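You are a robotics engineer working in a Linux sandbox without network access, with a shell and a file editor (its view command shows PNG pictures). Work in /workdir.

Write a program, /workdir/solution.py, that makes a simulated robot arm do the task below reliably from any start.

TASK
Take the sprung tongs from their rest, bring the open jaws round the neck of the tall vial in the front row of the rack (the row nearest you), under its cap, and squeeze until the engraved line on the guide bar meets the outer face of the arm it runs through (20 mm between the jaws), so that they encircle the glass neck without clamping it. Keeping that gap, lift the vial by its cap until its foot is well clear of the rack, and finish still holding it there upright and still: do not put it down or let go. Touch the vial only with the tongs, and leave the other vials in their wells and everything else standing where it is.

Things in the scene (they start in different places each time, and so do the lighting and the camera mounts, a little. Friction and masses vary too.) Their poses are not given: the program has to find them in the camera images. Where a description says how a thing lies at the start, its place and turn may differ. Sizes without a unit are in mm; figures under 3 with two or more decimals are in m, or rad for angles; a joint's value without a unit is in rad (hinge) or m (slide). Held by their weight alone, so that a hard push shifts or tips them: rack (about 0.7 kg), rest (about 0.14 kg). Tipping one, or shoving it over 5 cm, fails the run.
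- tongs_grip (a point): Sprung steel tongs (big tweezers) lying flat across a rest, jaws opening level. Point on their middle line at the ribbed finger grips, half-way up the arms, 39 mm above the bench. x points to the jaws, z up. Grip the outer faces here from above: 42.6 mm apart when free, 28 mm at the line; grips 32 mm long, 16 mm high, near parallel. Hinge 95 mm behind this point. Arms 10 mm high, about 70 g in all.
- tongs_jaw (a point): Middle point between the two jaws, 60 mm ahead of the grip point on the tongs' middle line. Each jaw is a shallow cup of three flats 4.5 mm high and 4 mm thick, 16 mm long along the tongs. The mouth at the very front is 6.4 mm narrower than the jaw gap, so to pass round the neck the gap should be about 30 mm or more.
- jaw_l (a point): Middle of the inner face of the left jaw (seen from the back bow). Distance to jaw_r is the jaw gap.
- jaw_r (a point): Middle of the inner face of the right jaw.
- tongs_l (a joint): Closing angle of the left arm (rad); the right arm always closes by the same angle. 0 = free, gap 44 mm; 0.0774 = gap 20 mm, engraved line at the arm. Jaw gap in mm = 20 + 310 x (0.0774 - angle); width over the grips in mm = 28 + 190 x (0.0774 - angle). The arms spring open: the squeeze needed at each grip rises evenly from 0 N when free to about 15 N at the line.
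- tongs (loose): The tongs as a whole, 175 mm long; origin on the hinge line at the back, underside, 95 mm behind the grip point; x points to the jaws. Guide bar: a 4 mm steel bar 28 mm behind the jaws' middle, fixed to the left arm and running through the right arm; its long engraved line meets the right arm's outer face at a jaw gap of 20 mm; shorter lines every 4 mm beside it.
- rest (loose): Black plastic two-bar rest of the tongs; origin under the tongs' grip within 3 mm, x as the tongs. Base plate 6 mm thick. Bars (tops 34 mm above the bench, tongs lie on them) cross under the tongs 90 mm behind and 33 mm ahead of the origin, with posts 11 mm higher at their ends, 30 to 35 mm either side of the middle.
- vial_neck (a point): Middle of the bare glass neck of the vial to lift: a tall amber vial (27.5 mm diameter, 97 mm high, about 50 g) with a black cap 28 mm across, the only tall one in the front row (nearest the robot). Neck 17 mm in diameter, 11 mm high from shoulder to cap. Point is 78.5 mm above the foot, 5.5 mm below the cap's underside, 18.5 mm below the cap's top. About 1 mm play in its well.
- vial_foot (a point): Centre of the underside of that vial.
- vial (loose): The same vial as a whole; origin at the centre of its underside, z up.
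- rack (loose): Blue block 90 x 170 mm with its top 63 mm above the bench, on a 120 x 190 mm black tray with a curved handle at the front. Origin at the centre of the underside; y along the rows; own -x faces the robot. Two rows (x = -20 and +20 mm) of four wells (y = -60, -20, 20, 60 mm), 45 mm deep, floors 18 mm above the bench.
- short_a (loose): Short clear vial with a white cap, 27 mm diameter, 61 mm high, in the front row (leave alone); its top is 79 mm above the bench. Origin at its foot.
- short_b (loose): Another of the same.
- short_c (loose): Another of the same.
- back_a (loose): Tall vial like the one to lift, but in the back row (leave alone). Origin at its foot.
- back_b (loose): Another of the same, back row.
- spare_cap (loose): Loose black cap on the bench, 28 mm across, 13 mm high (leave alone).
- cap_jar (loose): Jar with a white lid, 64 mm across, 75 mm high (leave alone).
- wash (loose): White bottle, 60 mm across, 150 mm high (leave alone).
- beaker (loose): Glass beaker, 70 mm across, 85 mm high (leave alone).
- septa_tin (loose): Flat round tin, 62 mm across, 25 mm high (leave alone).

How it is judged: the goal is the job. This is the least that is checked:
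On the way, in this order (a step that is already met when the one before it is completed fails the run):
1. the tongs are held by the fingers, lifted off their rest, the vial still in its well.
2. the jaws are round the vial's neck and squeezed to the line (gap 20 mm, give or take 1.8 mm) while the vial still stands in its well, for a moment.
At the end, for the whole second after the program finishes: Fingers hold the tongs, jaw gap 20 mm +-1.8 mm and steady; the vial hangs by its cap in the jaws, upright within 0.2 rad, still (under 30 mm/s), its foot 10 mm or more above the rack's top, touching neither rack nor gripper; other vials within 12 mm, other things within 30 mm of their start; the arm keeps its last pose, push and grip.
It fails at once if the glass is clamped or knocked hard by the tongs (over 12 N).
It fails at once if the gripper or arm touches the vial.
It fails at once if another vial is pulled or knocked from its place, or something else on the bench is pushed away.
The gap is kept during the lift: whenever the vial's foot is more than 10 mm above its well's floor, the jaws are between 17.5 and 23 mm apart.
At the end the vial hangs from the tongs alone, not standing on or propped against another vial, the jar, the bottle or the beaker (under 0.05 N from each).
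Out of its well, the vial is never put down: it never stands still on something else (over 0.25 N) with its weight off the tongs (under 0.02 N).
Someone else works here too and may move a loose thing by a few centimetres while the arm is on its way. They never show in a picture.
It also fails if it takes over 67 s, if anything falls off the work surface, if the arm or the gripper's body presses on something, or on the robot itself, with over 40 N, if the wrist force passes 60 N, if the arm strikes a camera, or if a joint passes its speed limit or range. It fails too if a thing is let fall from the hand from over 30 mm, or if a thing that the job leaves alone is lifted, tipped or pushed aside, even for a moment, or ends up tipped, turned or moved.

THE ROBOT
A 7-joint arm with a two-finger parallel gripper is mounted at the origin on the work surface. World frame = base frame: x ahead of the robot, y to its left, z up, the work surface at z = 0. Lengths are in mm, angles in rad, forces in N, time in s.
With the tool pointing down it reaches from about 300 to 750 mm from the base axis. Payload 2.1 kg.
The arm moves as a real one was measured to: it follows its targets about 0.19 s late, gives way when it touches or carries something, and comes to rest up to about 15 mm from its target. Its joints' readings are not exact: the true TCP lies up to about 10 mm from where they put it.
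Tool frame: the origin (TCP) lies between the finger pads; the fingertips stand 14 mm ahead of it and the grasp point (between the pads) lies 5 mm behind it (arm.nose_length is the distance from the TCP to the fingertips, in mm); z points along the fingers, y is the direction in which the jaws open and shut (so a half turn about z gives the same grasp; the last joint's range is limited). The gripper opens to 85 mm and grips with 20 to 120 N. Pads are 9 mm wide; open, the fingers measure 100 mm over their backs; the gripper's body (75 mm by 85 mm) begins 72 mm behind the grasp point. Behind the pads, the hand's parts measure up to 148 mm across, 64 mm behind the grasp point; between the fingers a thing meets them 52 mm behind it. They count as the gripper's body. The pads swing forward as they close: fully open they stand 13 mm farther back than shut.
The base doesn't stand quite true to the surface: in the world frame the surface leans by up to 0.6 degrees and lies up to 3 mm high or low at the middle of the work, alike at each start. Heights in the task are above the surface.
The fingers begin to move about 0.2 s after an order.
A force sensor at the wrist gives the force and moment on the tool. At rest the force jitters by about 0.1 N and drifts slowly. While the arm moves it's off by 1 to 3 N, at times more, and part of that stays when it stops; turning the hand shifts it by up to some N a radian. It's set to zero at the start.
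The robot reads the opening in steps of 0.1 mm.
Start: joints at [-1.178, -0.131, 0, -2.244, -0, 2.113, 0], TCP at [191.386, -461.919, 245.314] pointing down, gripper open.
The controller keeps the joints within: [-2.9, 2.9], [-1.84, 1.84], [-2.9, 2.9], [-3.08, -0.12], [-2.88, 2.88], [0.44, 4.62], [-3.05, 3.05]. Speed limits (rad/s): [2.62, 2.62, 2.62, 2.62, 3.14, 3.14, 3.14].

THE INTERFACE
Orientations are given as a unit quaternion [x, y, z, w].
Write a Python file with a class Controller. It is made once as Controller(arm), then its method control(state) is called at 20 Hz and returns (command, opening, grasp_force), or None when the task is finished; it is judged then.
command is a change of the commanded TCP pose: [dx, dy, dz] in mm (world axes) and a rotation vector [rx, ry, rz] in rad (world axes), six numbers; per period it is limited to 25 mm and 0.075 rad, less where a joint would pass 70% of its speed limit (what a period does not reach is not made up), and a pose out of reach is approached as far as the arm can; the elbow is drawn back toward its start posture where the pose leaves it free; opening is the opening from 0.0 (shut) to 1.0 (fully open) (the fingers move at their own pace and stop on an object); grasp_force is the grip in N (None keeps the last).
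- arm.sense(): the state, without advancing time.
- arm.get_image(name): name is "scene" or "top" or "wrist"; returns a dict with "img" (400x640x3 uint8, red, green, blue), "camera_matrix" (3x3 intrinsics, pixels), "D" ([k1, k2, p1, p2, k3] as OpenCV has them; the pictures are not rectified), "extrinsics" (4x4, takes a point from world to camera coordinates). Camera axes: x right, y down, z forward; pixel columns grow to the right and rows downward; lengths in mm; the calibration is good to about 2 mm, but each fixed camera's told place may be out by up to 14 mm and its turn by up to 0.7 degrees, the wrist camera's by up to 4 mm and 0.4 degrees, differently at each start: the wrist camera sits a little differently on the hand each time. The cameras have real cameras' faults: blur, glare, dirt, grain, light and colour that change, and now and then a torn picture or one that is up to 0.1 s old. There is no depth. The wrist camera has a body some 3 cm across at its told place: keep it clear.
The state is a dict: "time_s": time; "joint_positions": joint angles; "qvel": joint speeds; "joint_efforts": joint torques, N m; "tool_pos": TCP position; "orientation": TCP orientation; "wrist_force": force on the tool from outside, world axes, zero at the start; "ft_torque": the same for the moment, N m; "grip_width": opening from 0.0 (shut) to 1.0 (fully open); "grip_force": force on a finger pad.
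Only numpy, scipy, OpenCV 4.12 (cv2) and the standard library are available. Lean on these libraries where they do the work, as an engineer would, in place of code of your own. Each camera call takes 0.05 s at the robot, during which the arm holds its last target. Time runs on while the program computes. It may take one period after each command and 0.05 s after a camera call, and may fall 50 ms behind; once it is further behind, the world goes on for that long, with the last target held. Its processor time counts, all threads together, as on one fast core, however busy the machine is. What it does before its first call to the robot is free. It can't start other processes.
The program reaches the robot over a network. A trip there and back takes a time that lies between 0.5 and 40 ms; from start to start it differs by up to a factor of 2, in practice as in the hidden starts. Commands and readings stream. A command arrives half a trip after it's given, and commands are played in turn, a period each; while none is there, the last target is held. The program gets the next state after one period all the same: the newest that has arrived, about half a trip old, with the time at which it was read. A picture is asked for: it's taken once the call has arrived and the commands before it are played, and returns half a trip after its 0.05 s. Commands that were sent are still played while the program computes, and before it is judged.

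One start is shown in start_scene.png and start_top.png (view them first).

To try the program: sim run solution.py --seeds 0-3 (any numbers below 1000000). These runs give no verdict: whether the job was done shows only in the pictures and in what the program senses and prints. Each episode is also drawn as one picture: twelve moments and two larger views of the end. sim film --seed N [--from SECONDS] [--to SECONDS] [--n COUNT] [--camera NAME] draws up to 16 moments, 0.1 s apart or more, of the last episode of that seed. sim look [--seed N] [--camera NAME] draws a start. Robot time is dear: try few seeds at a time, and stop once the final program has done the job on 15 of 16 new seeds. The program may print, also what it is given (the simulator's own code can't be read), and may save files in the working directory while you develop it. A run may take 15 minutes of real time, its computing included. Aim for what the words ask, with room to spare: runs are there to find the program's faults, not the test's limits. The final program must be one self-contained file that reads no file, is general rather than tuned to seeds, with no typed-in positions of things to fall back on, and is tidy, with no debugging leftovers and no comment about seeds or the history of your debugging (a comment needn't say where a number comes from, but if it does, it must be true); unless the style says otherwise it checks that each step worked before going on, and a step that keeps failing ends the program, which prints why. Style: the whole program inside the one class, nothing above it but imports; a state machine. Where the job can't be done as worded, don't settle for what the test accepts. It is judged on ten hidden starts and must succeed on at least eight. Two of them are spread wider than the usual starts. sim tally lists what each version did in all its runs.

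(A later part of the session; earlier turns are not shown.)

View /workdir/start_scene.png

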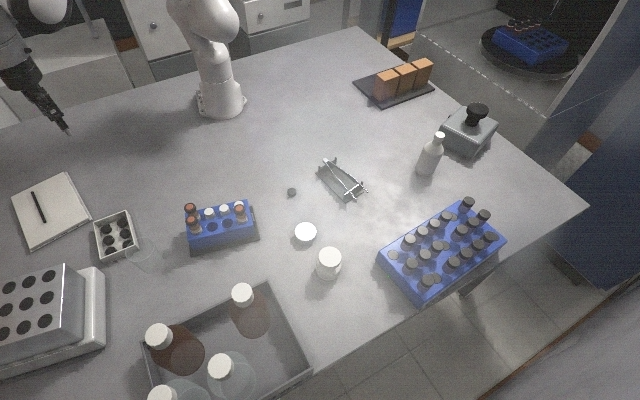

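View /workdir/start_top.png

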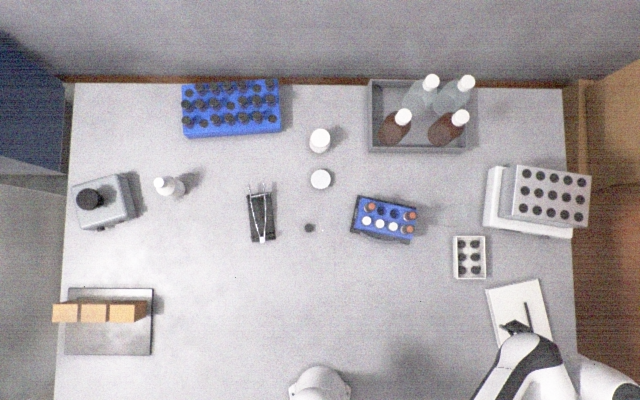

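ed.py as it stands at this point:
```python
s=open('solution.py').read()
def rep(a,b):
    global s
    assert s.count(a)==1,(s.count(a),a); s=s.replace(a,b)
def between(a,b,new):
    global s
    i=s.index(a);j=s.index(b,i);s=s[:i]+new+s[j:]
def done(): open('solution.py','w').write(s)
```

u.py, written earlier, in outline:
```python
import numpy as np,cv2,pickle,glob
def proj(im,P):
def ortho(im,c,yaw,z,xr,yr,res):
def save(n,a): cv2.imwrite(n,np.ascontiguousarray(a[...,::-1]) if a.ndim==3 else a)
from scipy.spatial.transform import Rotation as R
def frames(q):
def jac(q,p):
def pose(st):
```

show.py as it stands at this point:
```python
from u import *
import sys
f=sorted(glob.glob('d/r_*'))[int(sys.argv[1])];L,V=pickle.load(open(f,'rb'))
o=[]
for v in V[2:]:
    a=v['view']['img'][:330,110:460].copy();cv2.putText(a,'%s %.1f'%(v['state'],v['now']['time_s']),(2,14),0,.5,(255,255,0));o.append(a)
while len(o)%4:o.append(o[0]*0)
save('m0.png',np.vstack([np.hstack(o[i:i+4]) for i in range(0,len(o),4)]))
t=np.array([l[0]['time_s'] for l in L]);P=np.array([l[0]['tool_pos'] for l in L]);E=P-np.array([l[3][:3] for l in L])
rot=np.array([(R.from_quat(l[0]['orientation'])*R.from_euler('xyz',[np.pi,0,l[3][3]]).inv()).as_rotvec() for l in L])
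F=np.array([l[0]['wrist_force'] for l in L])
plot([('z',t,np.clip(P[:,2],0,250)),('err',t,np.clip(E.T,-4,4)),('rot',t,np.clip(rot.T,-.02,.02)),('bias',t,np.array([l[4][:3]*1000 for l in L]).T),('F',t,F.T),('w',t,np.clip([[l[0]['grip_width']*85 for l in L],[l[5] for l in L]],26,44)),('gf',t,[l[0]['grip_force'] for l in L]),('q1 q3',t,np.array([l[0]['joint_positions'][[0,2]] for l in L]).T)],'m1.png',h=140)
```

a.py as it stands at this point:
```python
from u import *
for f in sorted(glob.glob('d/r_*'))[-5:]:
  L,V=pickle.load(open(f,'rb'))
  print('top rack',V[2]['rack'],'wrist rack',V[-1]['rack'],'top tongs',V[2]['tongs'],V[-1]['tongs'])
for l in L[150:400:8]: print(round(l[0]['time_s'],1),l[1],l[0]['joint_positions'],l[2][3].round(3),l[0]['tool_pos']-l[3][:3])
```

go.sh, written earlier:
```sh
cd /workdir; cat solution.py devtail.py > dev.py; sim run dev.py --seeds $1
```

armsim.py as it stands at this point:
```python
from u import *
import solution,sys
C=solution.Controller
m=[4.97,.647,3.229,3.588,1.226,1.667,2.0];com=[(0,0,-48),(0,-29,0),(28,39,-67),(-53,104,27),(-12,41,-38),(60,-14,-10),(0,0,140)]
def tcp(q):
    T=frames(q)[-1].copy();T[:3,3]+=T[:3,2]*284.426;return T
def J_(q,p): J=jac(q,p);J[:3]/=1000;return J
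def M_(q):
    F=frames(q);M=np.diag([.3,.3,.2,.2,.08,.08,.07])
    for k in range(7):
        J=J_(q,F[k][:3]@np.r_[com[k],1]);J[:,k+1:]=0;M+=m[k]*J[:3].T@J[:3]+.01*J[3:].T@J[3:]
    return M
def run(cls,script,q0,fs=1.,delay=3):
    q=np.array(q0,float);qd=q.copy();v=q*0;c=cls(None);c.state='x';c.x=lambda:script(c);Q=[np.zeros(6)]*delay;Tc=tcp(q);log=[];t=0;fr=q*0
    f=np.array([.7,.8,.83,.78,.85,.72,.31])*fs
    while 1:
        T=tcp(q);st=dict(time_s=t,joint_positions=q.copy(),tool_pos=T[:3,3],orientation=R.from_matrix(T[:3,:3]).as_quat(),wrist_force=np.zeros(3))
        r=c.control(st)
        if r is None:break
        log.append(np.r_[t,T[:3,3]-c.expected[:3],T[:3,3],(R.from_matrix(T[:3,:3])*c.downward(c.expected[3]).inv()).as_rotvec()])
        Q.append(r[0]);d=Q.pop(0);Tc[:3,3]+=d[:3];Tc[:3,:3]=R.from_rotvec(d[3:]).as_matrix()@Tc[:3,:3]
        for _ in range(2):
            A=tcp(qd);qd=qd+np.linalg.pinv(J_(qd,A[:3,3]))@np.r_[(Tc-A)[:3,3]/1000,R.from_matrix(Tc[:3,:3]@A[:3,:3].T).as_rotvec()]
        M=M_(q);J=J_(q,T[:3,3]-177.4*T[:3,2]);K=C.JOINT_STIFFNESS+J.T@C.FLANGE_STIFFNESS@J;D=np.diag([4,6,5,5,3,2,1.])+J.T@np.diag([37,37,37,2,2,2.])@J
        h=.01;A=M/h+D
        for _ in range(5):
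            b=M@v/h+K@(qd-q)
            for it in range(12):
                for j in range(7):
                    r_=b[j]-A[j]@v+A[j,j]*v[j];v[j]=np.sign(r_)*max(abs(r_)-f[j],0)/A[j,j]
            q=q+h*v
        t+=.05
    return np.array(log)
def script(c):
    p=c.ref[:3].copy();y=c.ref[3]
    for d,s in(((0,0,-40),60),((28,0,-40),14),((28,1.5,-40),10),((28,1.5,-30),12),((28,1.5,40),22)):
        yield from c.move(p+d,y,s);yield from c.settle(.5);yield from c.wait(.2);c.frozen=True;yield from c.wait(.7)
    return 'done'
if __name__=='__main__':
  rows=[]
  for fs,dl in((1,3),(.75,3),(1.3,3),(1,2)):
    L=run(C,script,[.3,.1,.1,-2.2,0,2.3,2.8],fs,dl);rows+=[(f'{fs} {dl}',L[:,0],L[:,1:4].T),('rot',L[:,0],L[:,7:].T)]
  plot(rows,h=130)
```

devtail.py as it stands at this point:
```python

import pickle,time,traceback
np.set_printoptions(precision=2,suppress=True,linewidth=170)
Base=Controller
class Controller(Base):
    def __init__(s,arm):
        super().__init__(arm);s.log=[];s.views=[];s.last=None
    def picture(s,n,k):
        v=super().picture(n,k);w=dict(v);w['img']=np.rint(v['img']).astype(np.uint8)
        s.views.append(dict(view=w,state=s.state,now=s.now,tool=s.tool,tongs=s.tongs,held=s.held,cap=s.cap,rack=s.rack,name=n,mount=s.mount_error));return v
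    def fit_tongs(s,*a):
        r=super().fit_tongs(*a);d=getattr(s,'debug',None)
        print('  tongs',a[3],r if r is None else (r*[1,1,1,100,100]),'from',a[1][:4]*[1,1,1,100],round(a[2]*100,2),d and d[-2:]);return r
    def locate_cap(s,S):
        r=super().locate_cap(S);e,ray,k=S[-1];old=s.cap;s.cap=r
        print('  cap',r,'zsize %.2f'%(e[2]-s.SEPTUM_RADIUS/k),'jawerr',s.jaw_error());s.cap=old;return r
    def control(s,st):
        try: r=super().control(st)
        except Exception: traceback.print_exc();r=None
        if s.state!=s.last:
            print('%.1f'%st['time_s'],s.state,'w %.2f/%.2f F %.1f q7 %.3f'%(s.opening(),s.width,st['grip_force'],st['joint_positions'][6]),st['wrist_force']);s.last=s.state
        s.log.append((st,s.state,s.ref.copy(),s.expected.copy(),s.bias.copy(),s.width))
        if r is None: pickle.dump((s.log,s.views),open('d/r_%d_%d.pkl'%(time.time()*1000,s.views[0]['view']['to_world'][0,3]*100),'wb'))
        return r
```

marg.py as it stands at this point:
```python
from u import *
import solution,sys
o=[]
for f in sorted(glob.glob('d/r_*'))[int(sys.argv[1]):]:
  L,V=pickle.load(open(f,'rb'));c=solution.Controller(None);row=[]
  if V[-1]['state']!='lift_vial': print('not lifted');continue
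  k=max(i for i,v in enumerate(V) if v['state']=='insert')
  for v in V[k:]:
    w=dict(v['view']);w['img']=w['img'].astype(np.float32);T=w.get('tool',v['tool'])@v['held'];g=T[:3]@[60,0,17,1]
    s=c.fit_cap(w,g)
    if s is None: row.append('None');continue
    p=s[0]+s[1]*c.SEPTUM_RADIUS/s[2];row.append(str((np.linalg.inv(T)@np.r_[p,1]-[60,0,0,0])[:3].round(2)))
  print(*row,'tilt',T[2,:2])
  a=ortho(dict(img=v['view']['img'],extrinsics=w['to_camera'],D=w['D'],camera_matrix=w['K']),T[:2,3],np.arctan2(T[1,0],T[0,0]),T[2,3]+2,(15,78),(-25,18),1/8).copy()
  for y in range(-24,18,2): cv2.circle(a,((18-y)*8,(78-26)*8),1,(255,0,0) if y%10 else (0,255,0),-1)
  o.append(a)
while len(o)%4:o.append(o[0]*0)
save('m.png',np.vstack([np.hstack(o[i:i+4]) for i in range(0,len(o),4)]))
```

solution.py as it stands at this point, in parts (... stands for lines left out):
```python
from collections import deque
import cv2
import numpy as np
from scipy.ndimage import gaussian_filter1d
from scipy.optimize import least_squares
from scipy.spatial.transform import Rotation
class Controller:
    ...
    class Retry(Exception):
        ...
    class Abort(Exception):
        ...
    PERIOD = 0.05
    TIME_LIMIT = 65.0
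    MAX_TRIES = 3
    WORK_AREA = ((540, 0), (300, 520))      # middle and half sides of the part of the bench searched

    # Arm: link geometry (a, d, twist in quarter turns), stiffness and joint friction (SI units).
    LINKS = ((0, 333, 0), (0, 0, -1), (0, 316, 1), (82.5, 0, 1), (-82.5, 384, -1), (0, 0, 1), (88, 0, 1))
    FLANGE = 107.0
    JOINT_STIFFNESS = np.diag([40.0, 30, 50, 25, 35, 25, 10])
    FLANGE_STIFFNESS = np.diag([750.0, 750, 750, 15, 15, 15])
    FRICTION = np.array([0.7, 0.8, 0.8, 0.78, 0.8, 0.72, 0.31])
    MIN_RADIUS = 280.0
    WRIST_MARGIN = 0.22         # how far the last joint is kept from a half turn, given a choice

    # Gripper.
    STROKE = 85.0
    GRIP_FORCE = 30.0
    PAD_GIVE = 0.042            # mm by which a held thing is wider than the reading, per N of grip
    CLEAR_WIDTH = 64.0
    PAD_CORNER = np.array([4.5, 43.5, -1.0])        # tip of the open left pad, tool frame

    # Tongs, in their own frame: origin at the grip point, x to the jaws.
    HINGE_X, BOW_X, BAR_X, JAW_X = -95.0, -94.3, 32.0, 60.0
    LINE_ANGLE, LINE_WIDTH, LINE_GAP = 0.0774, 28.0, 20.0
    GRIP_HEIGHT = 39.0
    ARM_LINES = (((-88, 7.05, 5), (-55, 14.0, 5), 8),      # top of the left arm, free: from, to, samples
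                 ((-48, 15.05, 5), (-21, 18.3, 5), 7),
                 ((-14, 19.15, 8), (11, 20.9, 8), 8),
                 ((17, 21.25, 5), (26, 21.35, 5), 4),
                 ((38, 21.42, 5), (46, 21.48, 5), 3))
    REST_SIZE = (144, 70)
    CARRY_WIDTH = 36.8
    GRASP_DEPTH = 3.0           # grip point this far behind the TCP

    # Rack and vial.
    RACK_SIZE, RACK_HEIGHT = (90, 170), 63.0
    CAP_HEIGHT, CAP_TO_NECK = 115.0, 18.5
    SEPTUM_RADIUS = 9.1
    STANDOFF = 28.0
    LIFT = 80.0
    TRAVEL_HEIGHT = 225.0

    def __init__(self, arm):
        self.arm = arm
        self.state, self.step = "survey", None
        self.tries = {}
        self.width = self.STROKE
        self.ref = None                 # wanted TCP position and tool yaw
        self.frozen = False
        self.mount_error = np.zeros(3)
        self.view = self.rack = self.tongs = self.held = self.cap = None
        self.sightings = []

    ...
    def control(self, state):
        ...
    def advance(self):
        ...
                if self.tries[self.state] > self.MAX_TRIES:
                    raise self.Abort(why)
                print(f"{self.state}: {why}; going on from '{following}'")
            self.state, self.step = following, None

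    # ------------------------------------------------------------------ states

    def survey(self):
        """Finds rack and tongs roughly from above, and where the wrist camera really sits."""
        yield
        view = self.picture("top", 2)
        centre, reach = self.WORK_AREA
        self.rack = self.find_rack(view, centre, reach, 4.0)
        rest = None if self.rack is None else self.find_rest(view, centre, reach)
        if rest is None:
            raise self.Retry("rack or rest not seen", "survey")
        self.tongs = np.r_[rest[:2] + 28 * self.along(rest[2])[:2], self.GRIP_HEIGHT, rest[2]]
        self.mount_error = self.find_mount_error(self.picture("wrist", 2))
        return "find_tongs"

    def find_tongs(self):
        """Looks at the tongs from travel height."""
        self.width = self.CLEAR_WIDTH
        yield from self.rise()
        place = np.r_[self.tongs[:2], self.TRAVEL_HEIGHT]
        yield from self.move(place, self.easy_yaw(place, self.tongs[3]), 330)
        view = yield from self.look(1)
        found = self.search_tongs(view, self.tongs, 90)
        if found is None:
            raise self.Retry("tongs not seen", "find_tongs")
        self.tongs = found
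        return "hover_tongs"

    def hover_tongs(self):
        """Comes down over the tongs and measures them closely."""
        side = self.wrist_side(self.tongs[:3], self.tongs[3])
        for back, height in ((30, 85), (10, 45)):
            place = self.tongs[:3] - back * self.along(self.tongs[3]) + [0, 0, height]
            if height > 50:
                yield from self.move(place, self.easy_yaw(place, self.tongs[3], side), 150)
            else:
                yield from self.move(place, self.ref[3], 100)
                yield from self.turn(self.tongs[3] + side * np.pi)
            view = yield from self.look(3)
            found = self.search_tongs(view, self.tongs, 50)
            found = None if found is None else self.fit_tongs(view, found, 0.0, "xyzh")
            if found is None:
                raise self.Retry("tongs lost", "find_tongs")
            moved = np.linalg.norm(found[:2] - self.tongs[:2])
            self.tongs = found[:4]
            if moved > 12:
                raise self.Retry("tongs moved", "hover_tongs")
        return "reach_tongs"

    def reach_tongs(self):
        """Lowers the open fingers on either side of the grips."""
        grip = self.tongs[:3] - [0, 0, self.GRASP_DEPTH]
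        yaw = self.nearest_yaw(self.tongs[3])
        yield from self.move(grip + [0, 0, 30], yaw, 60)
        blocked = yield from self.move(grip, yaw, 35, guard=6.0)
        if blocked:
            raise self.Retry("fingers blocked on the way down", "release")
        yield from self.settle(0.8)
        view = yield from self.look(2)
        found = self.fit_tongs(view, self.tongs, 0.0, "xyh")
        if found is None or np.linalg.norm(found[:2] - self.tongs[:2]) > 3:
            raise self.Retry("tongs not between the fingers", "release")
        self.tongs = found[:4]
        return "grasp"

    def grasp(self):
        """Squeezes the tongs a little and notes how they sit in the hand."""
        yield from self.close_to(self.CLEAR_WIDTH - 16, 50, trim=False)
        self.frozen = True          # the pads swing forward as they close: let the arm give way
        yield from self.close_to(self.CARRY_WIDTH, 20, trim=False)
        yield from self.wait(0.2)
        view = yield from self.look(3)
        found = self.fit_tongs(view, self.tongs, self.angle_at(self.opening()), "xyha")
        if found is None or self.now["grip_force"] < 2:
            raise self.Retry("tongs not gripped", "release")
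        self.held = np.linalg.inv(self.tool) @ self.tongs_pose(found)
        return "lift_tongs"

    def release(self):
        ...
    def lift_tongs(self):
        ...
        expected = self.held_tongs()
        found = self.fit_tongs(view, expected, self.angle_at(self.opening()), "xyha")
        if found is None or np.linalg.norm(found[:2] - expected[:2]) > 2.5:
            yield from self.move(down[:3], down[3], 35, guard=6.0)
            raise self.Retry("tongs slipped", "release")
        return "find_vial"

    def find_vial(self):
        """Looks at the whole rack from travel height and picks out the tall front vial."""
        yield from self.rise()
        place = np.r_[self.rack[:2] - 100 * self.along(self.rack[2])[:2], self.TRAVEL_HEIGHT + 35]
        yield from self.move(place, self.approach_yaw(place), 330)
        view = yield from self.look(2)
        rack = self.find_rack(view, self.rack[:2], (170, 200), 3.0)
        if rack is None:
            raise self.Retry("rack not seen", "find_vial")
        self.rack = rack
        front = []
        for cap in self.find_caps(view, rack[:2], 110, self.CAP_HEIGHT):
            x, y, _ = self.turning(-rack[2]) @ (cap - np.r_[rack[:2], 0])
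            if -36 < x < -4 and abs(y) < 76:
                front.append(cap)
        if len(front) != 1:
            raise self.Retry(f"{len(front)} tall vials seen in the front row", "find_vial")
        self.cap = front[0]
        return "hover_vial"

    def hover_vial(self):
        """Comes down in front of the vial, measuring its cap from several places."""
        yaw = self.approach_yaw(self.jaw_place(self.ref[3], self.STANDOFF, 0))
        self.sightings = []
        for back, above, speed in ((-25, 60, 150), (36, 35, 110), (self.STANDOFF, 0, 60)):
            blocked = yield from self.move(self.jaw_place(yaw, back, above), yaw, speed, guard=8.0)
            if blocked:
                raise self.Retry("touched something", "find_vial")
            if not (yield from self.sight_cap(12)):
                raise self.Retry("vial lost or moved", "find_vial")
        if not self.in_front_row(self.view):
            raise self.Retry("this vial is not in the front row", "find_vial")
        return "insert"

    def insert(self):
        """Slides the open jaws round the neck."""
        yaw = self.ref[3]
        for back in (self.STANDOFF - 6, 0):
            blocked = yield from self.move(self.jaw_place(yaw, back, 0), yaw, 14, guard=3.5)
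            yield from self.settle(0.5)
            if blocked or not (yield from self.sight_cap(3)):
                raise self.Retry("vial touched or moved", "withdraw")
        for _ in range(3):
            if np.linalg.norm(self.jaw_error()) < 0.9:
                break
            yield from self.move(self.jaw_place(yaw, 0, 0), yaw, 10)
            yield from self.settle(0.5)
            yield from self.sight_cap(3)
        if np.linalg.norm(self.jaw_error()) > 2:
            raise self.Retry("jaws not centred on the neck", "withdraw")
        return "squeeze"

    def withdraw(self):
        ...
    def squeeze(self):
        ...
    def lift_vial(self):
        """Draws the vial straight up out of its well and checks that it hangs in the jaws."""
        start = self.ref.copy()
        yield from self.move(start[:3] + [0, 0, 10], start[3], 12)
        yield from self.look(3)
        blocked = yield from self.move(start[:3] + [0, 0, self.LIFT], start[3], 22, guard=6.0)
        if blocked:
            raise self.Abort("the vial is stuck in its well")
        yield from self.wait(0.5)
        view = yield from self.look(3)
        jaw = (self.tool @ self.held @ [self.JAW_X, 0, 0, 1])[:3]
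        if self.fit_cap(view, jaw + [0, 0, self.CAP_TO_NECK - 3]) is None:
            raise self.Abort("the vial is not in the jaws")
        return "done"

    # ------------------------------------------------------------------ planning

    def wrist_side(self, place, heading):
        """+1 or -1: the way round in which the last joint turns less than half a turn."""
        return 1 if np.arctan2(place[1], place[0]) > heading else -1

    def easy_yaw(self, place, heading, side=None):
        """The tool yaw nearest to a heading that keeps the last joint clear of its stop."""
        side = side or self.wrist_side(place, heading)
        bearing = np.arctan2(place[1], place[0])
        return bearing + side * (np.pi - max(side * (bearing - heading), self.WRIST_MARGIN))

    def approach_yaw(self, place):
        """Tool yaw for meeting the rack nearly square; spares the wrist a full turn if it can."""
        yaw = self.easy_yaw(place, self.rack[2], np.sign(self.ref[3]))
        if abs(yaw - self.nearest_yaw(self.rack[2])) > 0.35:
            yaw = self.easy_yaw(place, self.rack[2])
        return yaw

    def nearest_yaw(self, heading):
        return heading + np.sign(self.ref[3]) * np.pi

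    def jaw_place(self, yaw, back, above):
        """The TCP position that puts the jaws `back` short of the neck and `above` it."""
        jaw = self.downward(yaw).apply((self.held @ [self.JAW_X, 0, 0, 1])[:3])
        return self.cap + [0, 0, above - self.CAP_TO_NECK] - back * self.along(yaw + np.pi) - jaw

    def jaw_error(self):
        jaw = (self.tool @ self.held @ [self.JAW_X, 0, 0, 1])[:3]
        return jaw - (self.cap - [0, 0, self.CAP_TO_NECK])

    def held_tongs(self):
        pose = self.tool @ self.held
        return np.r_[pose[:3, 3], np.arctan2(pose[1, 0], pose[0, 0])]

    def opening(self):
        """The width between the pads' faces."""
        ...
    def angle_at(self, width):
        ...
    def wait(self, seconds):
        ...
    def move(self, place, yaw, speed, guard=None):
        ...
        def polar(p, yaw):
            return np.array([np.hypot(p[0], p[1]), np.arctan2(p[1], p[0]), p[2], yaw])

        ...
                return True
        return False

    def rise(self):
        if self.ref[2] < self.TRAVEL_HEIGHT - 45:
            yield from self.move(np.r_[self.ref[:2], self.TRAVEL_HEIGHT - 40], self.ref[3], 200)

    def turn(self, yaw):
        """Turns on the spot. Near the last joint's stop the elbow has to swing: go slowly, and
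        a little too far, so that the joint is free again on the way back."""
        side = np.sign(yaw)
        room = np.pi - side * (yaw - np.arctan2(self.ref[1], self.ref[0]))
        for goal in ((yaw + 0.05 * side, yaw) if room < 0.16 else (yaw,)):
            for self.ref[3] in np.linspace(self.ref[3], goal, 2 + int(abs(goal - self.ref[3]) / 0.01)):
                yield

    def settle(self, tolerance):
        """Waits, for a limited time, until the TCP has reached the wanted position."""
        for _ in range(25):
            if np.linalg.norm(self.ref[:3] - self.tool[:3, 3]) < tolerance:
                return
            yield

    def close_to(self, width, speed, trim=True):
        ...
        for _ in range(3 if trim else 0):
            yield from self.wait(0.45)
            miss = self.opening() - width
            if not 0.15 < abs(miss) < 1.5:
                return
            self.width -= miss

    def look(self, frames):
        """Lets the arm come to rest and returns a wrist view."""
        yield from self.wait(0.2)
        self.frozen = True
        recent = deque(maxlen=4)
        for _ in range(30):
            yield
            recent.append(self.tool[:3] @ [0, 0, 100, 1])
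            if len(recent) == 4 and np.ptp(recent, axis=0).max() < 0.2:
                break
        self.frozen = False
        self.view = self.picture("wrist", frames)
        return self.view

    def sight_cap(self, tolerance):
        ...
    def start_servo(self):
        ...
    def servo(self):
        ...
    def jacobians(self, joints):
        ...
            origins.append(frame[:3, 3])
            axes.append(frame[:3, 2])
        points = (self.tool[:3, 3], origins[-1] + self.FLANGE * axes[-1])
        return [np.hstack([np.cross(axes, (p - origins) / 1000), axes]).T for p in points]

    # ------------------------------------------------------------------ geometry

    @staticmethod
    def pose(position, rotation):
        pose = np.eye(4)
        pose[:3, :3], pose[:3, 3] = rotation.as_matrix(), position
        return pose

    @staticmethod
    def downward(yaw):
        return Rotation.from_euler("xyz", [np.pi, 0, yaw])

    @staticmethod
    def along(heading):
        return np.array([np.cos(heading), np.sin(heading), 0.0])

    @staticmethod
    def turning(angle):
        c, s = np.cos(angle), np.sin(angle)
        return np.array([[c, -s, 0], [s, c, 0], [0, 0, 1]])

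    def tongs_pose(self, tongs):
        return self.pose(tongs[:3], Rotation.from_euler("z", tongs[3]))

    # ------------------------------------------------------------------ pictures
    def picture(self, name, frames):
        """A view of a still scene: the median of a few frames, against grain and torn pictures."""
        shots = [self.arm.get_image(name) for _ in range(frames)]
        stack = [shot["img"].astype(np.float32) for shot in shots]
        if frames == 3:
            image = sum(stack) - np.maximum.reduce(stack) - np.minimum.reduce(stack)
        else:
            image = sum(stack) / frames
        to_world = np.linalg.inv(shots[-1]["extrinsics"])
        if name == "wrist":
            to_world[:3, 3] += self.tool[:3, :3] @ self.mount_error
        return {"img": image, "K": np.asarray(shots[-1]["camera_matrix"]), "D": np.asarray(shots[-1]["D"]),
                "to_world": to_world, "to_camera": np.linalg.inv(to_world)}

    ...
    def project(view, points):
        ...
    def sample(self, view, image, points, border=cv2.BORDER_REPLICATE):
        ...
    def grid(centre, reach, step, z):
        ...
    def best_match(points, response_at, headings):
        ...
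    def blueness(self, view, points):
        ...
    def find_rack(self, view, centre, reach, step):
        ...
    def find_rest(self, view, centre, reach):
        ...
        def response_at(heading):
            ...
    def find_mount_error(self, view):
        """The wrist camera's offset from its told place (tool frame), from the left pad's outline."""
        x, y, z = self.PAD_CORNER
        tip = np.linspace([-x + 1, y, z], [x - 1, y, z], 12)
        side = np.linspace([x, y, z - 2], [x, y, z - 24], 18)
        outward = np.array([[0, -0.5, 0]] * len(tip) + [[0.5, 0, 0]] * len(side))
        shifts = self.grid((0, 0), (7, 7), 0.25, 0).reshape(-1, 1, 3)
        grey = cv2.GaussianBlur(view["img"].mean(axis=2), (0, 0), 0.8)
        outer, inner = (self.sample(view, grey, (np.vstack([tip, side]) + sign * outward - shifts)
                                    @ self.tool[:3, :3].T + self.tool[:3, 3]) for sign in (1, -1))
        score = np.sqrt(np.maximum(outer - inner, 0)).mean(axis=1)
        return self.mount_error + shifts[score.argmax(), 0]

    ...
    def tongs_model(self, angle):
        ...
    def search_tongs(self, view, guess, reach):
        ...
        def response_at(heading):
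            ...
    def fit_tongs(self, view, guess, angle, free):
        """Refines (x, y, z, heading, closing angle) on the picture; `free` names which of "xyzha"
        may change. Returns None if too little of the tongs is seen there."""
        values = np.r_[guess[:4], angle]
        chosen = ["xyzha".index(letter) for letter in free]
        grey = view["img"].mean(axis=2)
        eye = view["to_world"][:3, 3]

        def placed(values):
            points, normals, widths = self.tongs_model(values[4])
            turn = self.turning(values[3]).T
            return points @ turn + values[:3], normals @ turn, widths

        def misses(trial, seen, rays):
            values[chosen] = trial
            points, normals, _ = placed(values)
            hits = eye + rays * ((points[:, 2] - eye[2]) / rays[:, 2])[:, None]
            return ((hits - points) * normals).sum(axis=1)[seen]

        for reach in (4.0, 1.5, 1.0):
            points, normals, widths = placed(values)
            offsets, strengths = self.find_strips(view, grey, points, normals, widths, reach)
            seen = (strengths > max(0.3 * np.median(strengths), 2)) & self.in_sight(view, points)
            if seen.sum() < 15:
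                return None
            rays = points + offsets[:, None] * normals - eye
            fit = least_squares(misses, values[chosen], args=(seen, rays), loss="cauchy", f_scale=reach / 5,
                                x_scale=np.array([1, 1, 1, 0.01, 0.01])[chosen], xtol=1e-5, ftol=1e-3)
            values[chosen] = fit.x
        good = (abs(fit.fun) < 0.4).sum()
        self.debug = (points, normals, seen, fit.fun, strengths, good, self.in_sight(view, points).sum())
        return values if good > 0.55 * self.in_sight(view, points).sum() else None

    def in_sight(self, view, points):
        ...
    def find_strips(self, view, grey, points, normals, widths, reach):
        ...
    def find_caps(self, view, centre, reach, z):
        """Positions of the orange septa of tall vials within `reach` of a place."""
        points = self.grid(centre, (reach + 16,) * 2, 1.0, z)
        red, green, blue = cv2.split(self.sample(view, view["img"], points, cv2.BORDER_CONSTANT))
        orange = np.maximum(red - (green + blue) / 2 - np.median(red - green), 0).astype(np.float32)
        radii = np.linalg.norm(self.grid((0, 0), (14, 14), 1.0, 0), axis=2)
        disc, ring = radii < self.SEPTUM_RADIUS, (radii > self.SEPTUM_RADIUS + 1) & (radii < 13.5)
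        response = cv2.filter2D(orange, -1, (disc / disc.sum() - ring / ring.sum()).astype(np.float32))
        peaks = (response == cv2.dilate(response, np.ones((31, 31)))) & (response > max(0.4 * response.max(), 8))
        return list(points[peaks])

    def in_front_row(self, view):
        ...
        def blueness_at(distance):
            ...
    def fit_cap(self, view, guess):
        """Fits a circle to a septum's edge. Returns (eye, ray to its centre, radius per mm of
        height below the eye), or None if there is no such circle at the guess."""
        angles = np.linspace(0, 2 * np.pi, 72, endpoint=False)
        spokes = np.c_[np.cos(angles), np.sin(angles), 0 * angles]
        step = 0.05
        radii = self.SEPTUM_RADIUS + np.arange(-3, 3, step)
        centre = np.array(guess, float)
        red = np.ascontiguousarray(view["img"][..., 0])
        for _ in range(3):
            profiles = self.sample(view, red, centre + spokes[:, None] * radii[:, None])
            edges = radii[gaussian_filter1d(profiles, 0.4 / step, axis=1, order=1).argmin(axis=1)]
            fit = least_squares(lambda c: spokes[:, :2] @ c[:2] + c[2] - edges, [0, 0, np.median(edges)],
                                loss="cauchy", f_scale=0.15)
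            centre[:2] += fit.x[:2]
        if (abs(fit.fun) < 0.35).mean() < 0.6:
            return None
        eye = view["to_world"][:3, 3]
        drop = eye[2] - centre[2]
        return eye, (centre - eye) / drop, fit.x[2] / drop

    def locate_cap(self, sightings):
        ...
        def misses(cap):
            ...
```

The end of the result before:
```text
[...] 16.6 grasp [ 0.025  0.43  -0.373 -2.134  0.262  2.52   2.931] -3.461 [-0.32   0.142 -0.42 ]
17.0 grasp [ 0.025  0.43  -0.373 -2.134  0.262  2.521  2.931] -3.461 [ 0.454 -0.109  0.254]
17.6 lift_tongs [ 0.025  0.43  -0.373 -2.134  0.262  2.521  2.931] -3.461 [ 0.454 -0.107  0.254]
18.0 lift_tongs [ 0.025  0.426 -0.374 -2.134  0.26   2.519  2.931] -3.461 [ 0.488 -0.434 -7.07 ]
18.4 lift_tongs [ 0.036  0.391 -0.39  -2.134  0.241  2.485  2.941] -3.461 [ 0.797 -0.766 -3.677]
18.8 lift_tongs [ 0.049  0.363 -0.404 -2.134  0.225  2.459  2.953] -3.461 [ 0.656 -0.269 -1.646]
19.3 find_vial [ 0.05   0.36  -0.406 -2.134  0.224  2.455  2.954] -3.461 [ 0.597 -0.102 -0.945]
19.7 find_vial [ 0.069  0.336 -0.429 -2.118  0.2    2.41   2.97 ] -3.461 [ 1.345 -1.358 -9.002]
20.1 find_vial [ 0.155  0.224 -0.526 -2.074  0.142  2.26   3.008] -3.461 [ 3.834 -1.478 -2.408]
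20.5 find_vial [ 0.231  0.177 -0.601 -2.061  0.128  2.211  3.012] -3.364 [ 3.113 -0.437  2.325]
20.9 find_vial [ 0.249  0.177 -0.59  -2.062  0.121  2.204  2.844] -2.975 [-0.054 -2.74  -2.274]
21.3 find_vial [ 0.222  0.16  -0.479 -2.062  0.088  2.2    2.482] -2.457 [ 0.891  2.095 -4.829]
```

```bash
cd /workdir; python3 - <<'E'
from ed import *
between('    def turn(','    def settle','''    def turn(self, yaw):
        """Turns slowly on the spot: near the last joint's stop the elbow has to swing out."""
        for value in np.linspace(self.ref[3], yaw, 2 + int(abs(yaw - self.ref[3]) / 0.01))[1:]:
            self.ref[3] = value
            yield

''')
between('    def hover_tongs','    def reach_tongs','''    def hover_tongs(self):
        """Comes down over the tongs in two steps and measures them closely."""
        side = np.sign(self.ref[3])
        if side * (self.bearing(self.tongs) - self.tongs[3]) < -self.ELBOW_HELP:
            raise self.Retry("the wrist must go round the other way", "find_tongs")
        for back, above in ((30, 85), (10, 45)):
            place = self.tongs[:3] - back * self.along(self.tongs[3]) + [0, 0, above]
            yield from self.move(place, self.easy_yaw(place, self.tongs[3], side), 3 * above / 2)
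            if above < 50:
                yield from self.turn(self.nearest_yaw(self.tongs[3]))
            view = yield from self.look(3)
            found = self.search_tongs(view, self.tongs, 50)
            found = None if found is None else self.fit_tongs(view, found, 0.0, "xyzh")
            if found is None:
                raise self.Retry("tongs lost", "find_tongs")
            moved = np.linalg.norm(found[:2] - self.tongs[:2])
            self.tongs = found[:4]
            if moved > 12:
                raise self.Retry("tongs moved", "hover_tongs")
        return "reach_tongs"

''')
rep("    MIN_RADIUS = 280.0\n","    MIN_RADIUS = 280.0\n    ELBOW_HELP = 0.08           # how far past a half turn the hand may be asked to go\n")
between('    def wrist_side','    def approach_yaw','''    @staticmethod
    def bearing(place):
        return np.arctan2(place[1], place[0])

    def easy_yaw(self, place, heading, side=None):
        """The tool yaw nearest to a heading that keeps the last joint clear of its stop. The joint
        needs about half a turn; `side` says which way round, by default the shorter."""
        bearing = self.bearing(place)
        side = side or (1 if bearing > heading else -1)
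        return bearing + side * (np.pi - max(side * (bearing - heading), self.WRIST_MARGIN))

''')
rep("np.arctan2(p[1], p[0]), p[2], yaw])","self.bearing(p), p[2], yaw])")
between('    def find_vial','    def hover_vial','''    def find_vial(self):
        """Looks at the whole rack, from where the tongs do not hide it, and picks the front tall vial."""
        yield from self.rise()
        place = np.r_[self.rack[:2], self.TRAVEL_HEIGHT + 35] + self.turning(self.rack[2]) @ [-65, 100, 0]
        yield from self.move(place, self.approach_yaw(place), 330)
        view = yield from self.look(2, steady=0.8)
        rack = self.find_rack(view, self.rack[:2], (170, 200), 2.0)
        if rack is None:
            raise self.Retry("rack not seen", "find_vial")
        self.rack = rack
        for cap in self.find_caps(view, rack[:2], 90, self.CAP_HEIGHT):
            x, y, _ = self.turning(-rack[2]) @ (cap - np.r_[rack[:2], 0])
            if -36 < x < -4 and abs(y) < 80:
                self.cap = cap
                return "hover_vial"
        raise self.Retry("no tall vial seen in the front row", "find_vial")

''')
rep('''        yield from self.move(place, self.approach_yaw(place), 330)
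        view = yield from self.look(2, steady''','''        yield from self.move(place, self.easy_yaw(place, self.rack[2], self.approach_side()), 330)
        view = yield from self.look(2, steady''')
between('    def approach_yaw','    def nearest_yaw','''    def approach_side(self):
        """Which way round the wrist meets the rack: as it is now, unless that is too much aslant."""
        side = np.sign(self.ref[3])
        place = self.rack - 80 * self.along(self.rack[2])
        slant = self.easy_yaw(place, self.rack[2], side) - self.nearest_yaw(self.rack[2])
        return side if abs(slant) < 0.33 else -side

''')
rep('''        yaw = self.approach_yaw(self.jaw_place(self.ref[3], self.STANDOFF, 0))
''','''        yaw = self.easy_yaw(self.cap - 70 * self.along(self.rack[2]), self.rack[2], np.sign(self.ref[3]))
''')
rep("((-25, 60, 150), (36, 35, 110)","((-20, 60, 170), (36, 35, 110)")
rep("self.sight_cap(12)","self.sight_cap(6 if self.sightings else 15)")
rep("view = yield from self.look(1)","view = yield from self.look(2, steady=0.8)")
rep("guard=3.5","guard=3.0")
rep('''        for _ in range(3):
            if np.linalg.norm(self.jaw_error()) < 0.9:''','''        for _ in range(2):
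            if np.linalg.norm(self.jaw_error()) < 1.1:''')
rep('''        return list(points[peaks])''','''        return list(points[peaks][np.argsort(-response[peaks])])''')
rep('"""Positions of the orange septa of tall vials within `reach` of a place."""','"""Positions of the orange septa of tall vials within `reach` of a place, the clearest first."""')
rep("GRIP_FORCE = 30.0\n","GRIP_FORCE = 23.0           # enough for the spring, too little to clamp the glass hard\n")
between('        yield from self.look(3)\n        yield from self.wait(0.4)','    # ------------------------------------------------------------------ planning','''        yield from self.wait(0.5)
        return "lift_vial"

    def lift_vial(self):
        """Draws the vial straight up out of its well."""
        start = self.ref.copy()
        for height, speed in ((8, 10), (self.LIFT, 20)):
            if (yield from self.move(start[:3] + [0, 0, height], start[3], speed, guard=6.0)):
                raise self.Abort("the vial is stuck in its well")
        return "hold"

    def hold(self):
        """Checks that the vial hangs still in the jaws, with the gap kept."""
        places = []
        for _ in range(2):
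            yield from self.wait(0.2)
            view = yield from self.look(3)
            expected = self.jaw() + [0, 0, self.HANGING_HEIGHT]
            sighting = self.fit_cap(view, expected)
            if sighting is None:
                raise self.Retry("the vial is not seen in the jaws", "hold")
            eye, ray, size = sighting
            if abs(eye[2] - self.SEPTUM_RADIUS / size - expected[2]) > 8:
                raise self.Retry("the vial does not hang in the jaws", "hold")
            places.append(eye + ray * (eye[2] - expected[2]) - expected)
        if np.linalg.norm(places[1] - places[0]) > 0.5:
            raise self.Retry("the vial swings", "hold")
        if abs(self.opening() - self.LINE_WIDTH) > 0.6:
            raise self.Abort("the gap was not kept")
        return "done"

''')
between('    def jaw_error','    def held_tongs','''    def jaw(self):
        return (self.tool @ self.held @ [self.JAW_X, 0, 0, 1])[:3]

    def jaw_error(self):
        return self.jaw() - (self.cap - [0, 0, self.CAP_TO_NECK])

''')
rep("    SEPTUM_RADIUS =","    HANGING_HEIGHT = 15.25      # cap's top above the jaws' middle when it rests on them\n    SEPTUM_RADIUS =")
rep("def look(self, frames):","def look(self, frames, steady=0.25):")
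rep("for _ in range(30):\n            yield\n            recent","for _ in range(18):\n            yield\n            recent")
rep(".max() < 0.2:",".max() < steady:")
rep('''        to_world = np.linalg.inv(shots[-1]["extrinsics"])
        if name == "wrist":
''','''        to_world = np.linalg.inv(shots[frames // 2]["extrinsics"])
        if name == "wrist":
            if self.hand_in_camera is None:
                self.hand_in_camera = np.linalg.inv(to_world) @ self.tool
            self.tool = to_world @ self.hand_in_camera      # where the hand was as the picture was taken
''')
rep("        self.mount_error = np.zeros(3)\n","        self.hand_in_camera, self.mount_error = None, np.zeros(3)\n")
rep("        self.debug = (points, normals, seen, fit.fun, strengths, good, self.in_sight(view, points).sum())\n","")
rep("LINE_ANGLE, LINE_WIDTH, LINE_GAP = 0.0774, 28.0, 20.0","LINE_ANGLE, LINE_WIDTH = 0.0774, 28.0       # closing angle and width over the grips at the line")
done()
s=open('devtail.py').read()
s=s.replace("r=super().fit_tongs(*a);d=getattr(s,'debug',None)","r=super().fit_tongs(*a);d=None")
s=s.replace("s.width))\n        if r is None","s.width,s.sent))\n        if r is None")
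s=s.replace("    def locate_cap","    def squeeze(s):\n        return (yield from super().squeeze())\n    def locate_cap")
open('devtail.py','w').write(s)
s=open('marg.py').read().replace("!='lift_vial'","!='hold'").replace("enumerate(V) if v['state']=='insert')","enumerate(V) if v['state']=='insert')")
open('marg.py','w').write(s)
E
sed -i "s/  if V\[-1\]\['state'\]/  print(round(L[-1][0]['time_s'],1),end=' ')\n&/" marg.py
bash go.sh 2,65,100,101,102,103 > o.txt; grep -v '^      ' o.txt | grep -E 'seed|peaks|going|stopped|Trace|Error|done|grasp'; python3 marg.py -6
```

```text
seed 2: ran (43.79 s, 0.47 s of it while the program computed)
  peaks (forces smoothed over 0.04 s; joint_speed as a share of its limit): {'wrist_N': 2.19, 'joint_speed': 0.32}
    11.9 grasp w 63.95/61.71 F 0.0 q7 -2.960 [-1.32 -0.24  0.11]
    42.3 done w 28.15/27.14 F 15.5 q7 -2.251 [-1.45 -0.25 -1.25]
seed 65: ran (40.06 s, 0.46 s of it while the program computed)
  peaks (forces smoothed over 0.04 s; joint_speed as a share of its limit): {'wrist_N': 3.07, 'joint_speed': 0.24}
    11.6 grasp w 63.95/61.71 F 0.0 q7 -2.150 [1.56 0.89 0.23]
    38.6 done w 28.12/27.16 F 15.0 q7 -2.878 [ 1.7   0.59 -0.94]
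seed 100: ran (42.97 s, 0.44 s of it while the program computed)
  peaks (forces smoothed over 0.04 s; joint_speed as a share of its limit): {'wrist_N': 2.91, 'joint_speed': 0.5}
    9.5 grasp w 63.95/61.71 F 0.0 q7 2.663 [-1.51  1.46  0.11]
    41.5 done w 28.14/27.15 F 15.4 q7 -2.490 [-1.6   1.82 -1.07]
seed 101: ran (45.98 s, 0.44 s of it while the program computed)
  peaks (forces smoothed over 0.04 s; joint_speed as a share of its limit): {'wrist_N': 2.86, 'joint_speed': 0.39}
    12.0 grasp w 63.95/61.71 F 0.0 q7 -2.684 [ 2.21 -1.55  0.21]
    44.5 done w 28.13/27.16 F 15.1 q7 2.763 [ 2.27 -1.58 -1.56]
seed 102: ran (44.58 s, 0.28 s of it while the program computed)
  peaks (forces smoothed over 0.04 s; joint_speed as a share of its limit): {'wrist_N': 3.45, 'joint_speed': 0.51}
    9.4 grasp w 63.95/61.71 F 0.0 q7 2.570 [0.46 0.22 0.14]
    43.1 done w 28.04/27.01 F 16.0 q7 -2.651 [ 0.36  0.   -1.41]
seed 103: ran (43.1 s, 0.37 s of it while the program computed)
  peaks (forces smoothed over 0.04 s; joint_speed as a share of its limit): {'wrist_N': 3.4, 'joint_speed': 0.37}
    11.3 grasp w 63.95/61.71 F 0.0 q7 -2.604 [-1.84 -0.61 -0.05]
    41.6 done w 28.13/27.16 F 15.2 q7 2.585 [-1.53 -0.75 -1.53]
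seed 2 drawn, picture: /workdir/pics/film_17_2.png
seed 65 drawn, picture: /workdir/pics/film_17_65.png
seed 100 drawn, picture: /workdir/pics/film_17_100.png
seed 101 drawn, picture: /workdir/pics/film_17_101.png
seed 102 drawn, picture: /workdir/pics/film_17_102.png
seed 103 drawn, picture: /workdir/pics/film_17_103.png
38.6 [ 0.55 -0.27 16.98] [ 0.92 -0.25 16.03] [ 0.91 -0.24 15.99] tilt [ 0.004 -0.002]
41.5 [ 0.51 -0.29 16.93] [ 1.4   1.33 14.73] [ 1.4   1.33 14.72] tilt [-0. -0.]
42.3 [ 0.5  -0.24 17.5 ] [ 0.68  0.54 13.96] [ 0.67  0.55 13.92] tilt [ 0.001 -0.   ]
44.5 [ 0.55  0.28 16.93] [ 0.58  0.38 15.51] [ 0.58  0.39 15.49] tilt [-0.001  0.003]
43.1 [ 0.57 -0.2  17.43] [ 1.53  1.04 13.91] [ 1.52  1.04 13.87] tilt [-0.     0.001]
41.6 [ 0.3   0.08 17.23] [ 0.95  0.14 15.49] [ 0.96  0.13 15.57] tilt [-0.003  0.006]
```

```bash
cd /workdir; sed -n '/^seed 102:/,/^seed 103:/p' o.txt; python3 - <<'E'
from u import *
for f in sorted(glob.glob('d/r_*'))[-6:]:
  L,V=pickle.load(open(f,'rb'));print([(v['tool'][:3,3]-v['now']['tool_pos']).round(1) for v in V[1::3]], max(abs(l[0]['joint_positions'][6]) for l in L))
E
python3 show.py -6
```

View /workdir/m0.png

```text
seed 102: ran (44.58 s, 0.28 s of it while the program computed)
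  peaks (forces smoothed over 0.04 s; joint_speed as a share of its limit): {'wrist_N': 3.45, 'joint_speed': 0.51}
  printed:
    0.0 survey w 84.98/85.00 F 0.0 q7 -0.000 [0. 0. 0.]
    0.1 find_tongs w 84.98/64.00 F 0.0 q7 0.000 [ 0.07 -0.07  0.02]
    3.3 hover_tongs w 63.95/64.00 F 0.0 q7 2.555 [0.23 0.29 0.01]
      tongs xyzh [ 480.43 -265.35   37.65    8.4     0.  ] from [ 480.98 -265.34   39.      9.  ] 0.0 None
      tongs xyzh [ 481.07 -264.3    37.79    8.59    0.  ] from [ 481.68 -264.1    37.65    8.4 ] 0.0 None
    7.0 reach_tongs w 63.95/64.00 F 0.0 q7 2.559 [ 0.3   0.12 -0.05]
      tongs xyh [ 481.62 -263.1    37.79    8.45    0.  ] from [ 481.07 -264.3    37.79    8.59] 0.0 None
    9.4 grasp w 63.95/61.71 F 0.0 q7 2.570 [0.46 0.22 0.14]
      tongs xyha [ 481.46 -261.47   37.79    9.25    2.75] from [ 481.62 -263.1    37.79    8.45] 2.9 None
    11.1 lift_tongs w 37.19/36.80 F 5.8 q7 2.570 [-0.    0.07  2.63]
      tongs xyha [ 481.3  -261.08   71.22    9.29    2.8 ] from [ 481.31 -260.96   71.22    9.33] 2.91 None
    12.8 find_vial w 37.18/36.80 F 5.6 q7 2.565 [ 0.25  0.18 -0.7 ]
    19.8 hover_vial w 37.18/36.80 F 5.6 q7 -2.467 [ 0.47  0.04 -0.77]
      cap [480.37 154.57 113.44] zsize 113.44 jawerr [22.59 -6.73 64.47]
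      cap [480.29 156.54 112.92] zsize 112.73 jawerr [-36.23   0.57  38.36]
      cap [479.93 157.67 112.75] zsize 112.77 jawerr [-29.04   1.86   1.16]
    25.2 insert w 37.18/36.80 F 5.6 q7 -2.627 [ 0.28  0.31 -0.84]
      cap [479.91 157.59 112.78] zsize 112.97 jawerr [-22.88   3.69   1.12]
      cap [479.76 157.17 112.92] zsize 113.01 jawerr [-0.64  1.22  1.16]
      cap [479.76 157.15 112.99] zsize 112.94 jawerr [-0.46  0.55  1.05]
      cap [479.76 157.15 113.01] zsize 112.92 jawerr [-0.57  0.31  0.94]
    34.4 squeeze w 37.18/36.40 F 5.6 q7 -2.651 [ 0.31 -0.01 -0.91]
    37.1 lift_vial w 28.04/27.01 F 16.0 q7 -2.651 [ 0.28  0.04 -0.92]
    41.8 hold w 28.04/27.01 F 16.0 q7 -2.651 [ 0.51 -0.03 -1.67]
    43.1 done w 28.04/27.01 F 16.0 q7 -2.651 [ 0.36  0.   -1.41]
seed 103: ran (43.1 s, 0.37 s of it while the program computed)
[array([ 0., -0.,  0.]), array([-0.4,  0.2,  1.4]), array([-0.5,  0.2,  1.4]), array([-0.4,  0.4,  1.4]), array([-0.5,  0.2,  1.4]), array([-0.5,  0.2,  1.4])] 2.9258790128766776
[array([0., 0., 0.]), array([-0.5,  0. ,  1.4]), array([-0.5, -0. ,  1.4]), array([-0.5,  0.1,  1.4]), array([-0.5,  0.1,  1.4]), array([-0.5,  0.1,  1.4])] 2.6629270371598186
[array([ 0.,  0., -0.]), array([-0.5,  0.1,  1.4]), array([-0.5,  0.2,  1.4]), array([-0.8,  0.4,  1.3]), array([-0.5,  0.1,  1.4]), array([-0.5,  0.1,  1.4])] 3.0296530987409183
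[array([-0.,  0., -0.]), array([-0.5, -0. ,  1.4]), array([-0.5,  0.1,  1.4]), array([-0.5, -0.1,  1.4]), array([-0.5, -0. ,  1.4]), array([-0.5, -0. ,  1.4])] 2.887300646916366
[array([-0.,  0.,  0.]), array([-0.5, -0. ,  1.3]), array([-0.5, -0. ,  1.3]), array([-0.5,  0.1,  1.3]), array([-0.5,  0.1,  1.3]), array([-0.5,  0.1,  1.3])] 2.6833470904683034
[array([0., 0., 0.]), array([-0.4, -0. ,  1.1]), array([-0.4,  0. ,  1.1]), array([-0.5, -0.2,  1.1]), array([-0.4, -0.1,  1.1]), array([-0.4, -0.1,  1.1])] 2.803832656598329
```

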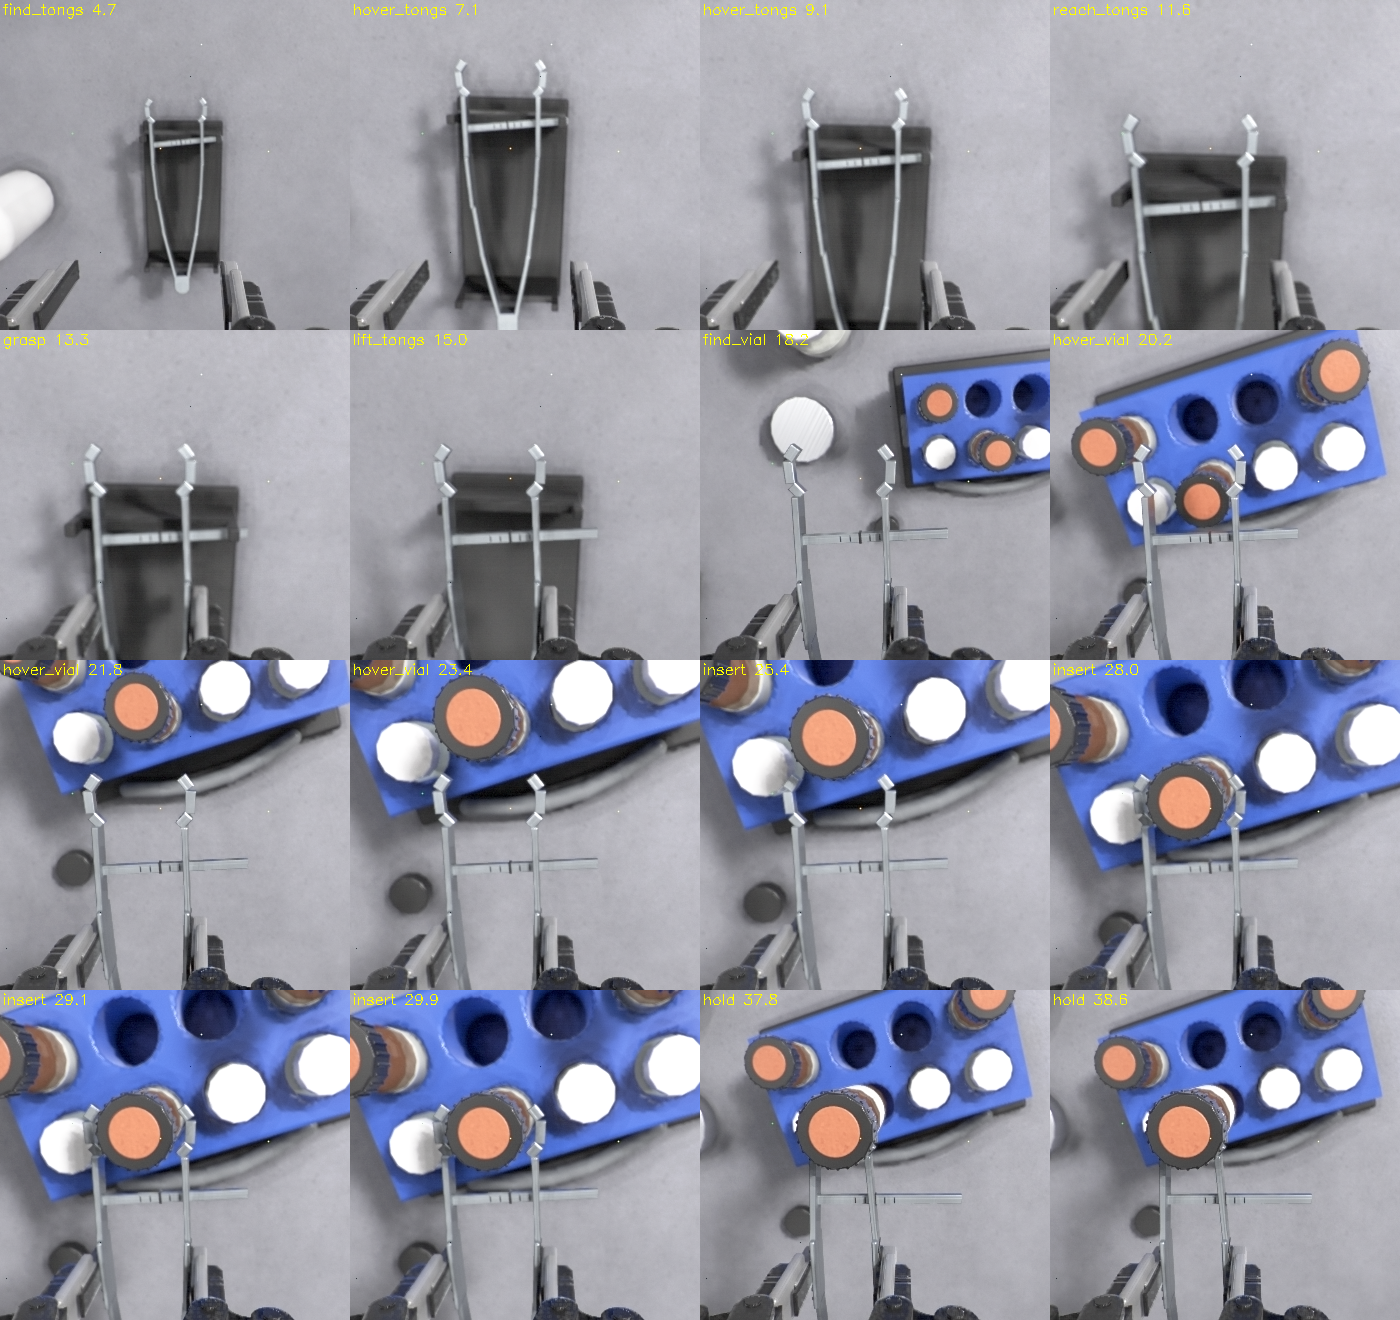

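```bash
cd /workdir; python3 - <<'E'
from ed import *
between('    def survey','    def find_tongs','''    def calibrate(self):
        """Before the arm moves: finds where the wrist camera really sits on the hand."""
        self.hand_in_camera = self.arm.get_image("wrist")["extrinsics"] @ self.tool
        self.mount_error = self.find_mount_error(self.picture("wrist", 3))
        yield
        return "survey"

    def survey(self):
        """Finds rack and tongs roughly from above."""
        view = self.picture("top", 3)
        self.rack = self.find_rack(view, *self.WORK_AREA, 4.0)
        rest = None if self.rack is None else self.find_rest(view, *self.WORK_AREA)
        yield
        if rest is None:
            raise self.Retry("rack or rest not seen", "survey")
        self.tongs = np.r_[rest[:2] + self.REST_TO_GRIP * self.along(rest[2])[:2], self.GRIP_HEIGHT, rest[2]]
        return "find_tongs"

''')
rep('''            if self.hand_in_camera is None:
                self.hand_in_camera = np.linalg.inv(to_world) @ self.tool
''','')
rep('self.step = "survey", None','self.step = "calibrate", None')
rep("    REST_SIZE = (144, 70)\n","    REST_SIZE, REST_TO_GRIP = (144, 70), 28.0\n")
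rep("return self.mount_error + shifts","return shifts")
done()
E
cat > a.py <<'E'
from u import *
import solution
C=solution.Controller;c=C(None);X=[];Y=[]
for f in sorted(glob.glob('d/r_*'))[-6:]:
  L,V=pickle.load(open(f,'rb'));x=[];y=[]
  for i in range(10,len(L)):
    st=L[i][0];v=st['qvel']
    if L[i][1] not in('lift_vial','insert','reach_tongs','lift_tongs') or abs(v).max()>.2: continue
    c.tool=pose(st);J,Jf=c.jacobians(st['joint_positions']);K=C.JOINT_STIFFNESS+Jf.T@C.FLANGE_STIFFNESS@Jf;D=np.diag([4,6,5,5,3,2,1.])+Jf.T@np.diag([37,37,37,2,2,2.])@Jf
    p,r=L[i-3][6];e=np.r_[(p-st['tool_pos'])/1000,(r*R.from_quat(st['orientation']).inv()).as_rotvec()]
    y.append(K@np.linalg.pinv(J)@e-D@v);x.append(v)
  x=np.array(x);y=np.array(y)
  print([ (np.median(y[x[:,j]>.01,j]).round(2).item(),np.median(y[x[:,j]<-.01,j]).round(2).item()) for j in range(7)])
E
python3 a.py 2>/dev/null
```

```text
[(0.89, 0.02), (-0.76, -4.9), (0.05, 0.96), (2.67, nan), (0.6, nan), (1.0, 0.0), (nan, -0.28)]
[(0.53, nan), (-0.7, -4.73), (nan, 0.13), (2.87, nan), (0.63, nan), (1.11, 0.0), (0.35, -0.31)]
[(1.1, -0.8), (-1.01, -5.63), (1.17, 0.31), (3.06, nan), (0.64, -0.87), (1.07, -0.04), (0.32, -0.28)]
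[(1.16, 0.04), (-0.63, -4.41), (0.37, 0.73), (2.64, nan), (0.78, nan), (1.1, 0.08), (0.35, -0.25)]
[(0.5, nan), (-0.58, -4.3), (nan, 0.01), (2.8, nan), (0.57, -0.8), (1.12, 0.06), (0.35, -0.32)]
[(1.12, 0.13), (-0.92, -5.19), (0.05, 0.92), (2.71, nan), (0.69, -0.53), (1.09, 0.01), (0.28, -0.27)]
```

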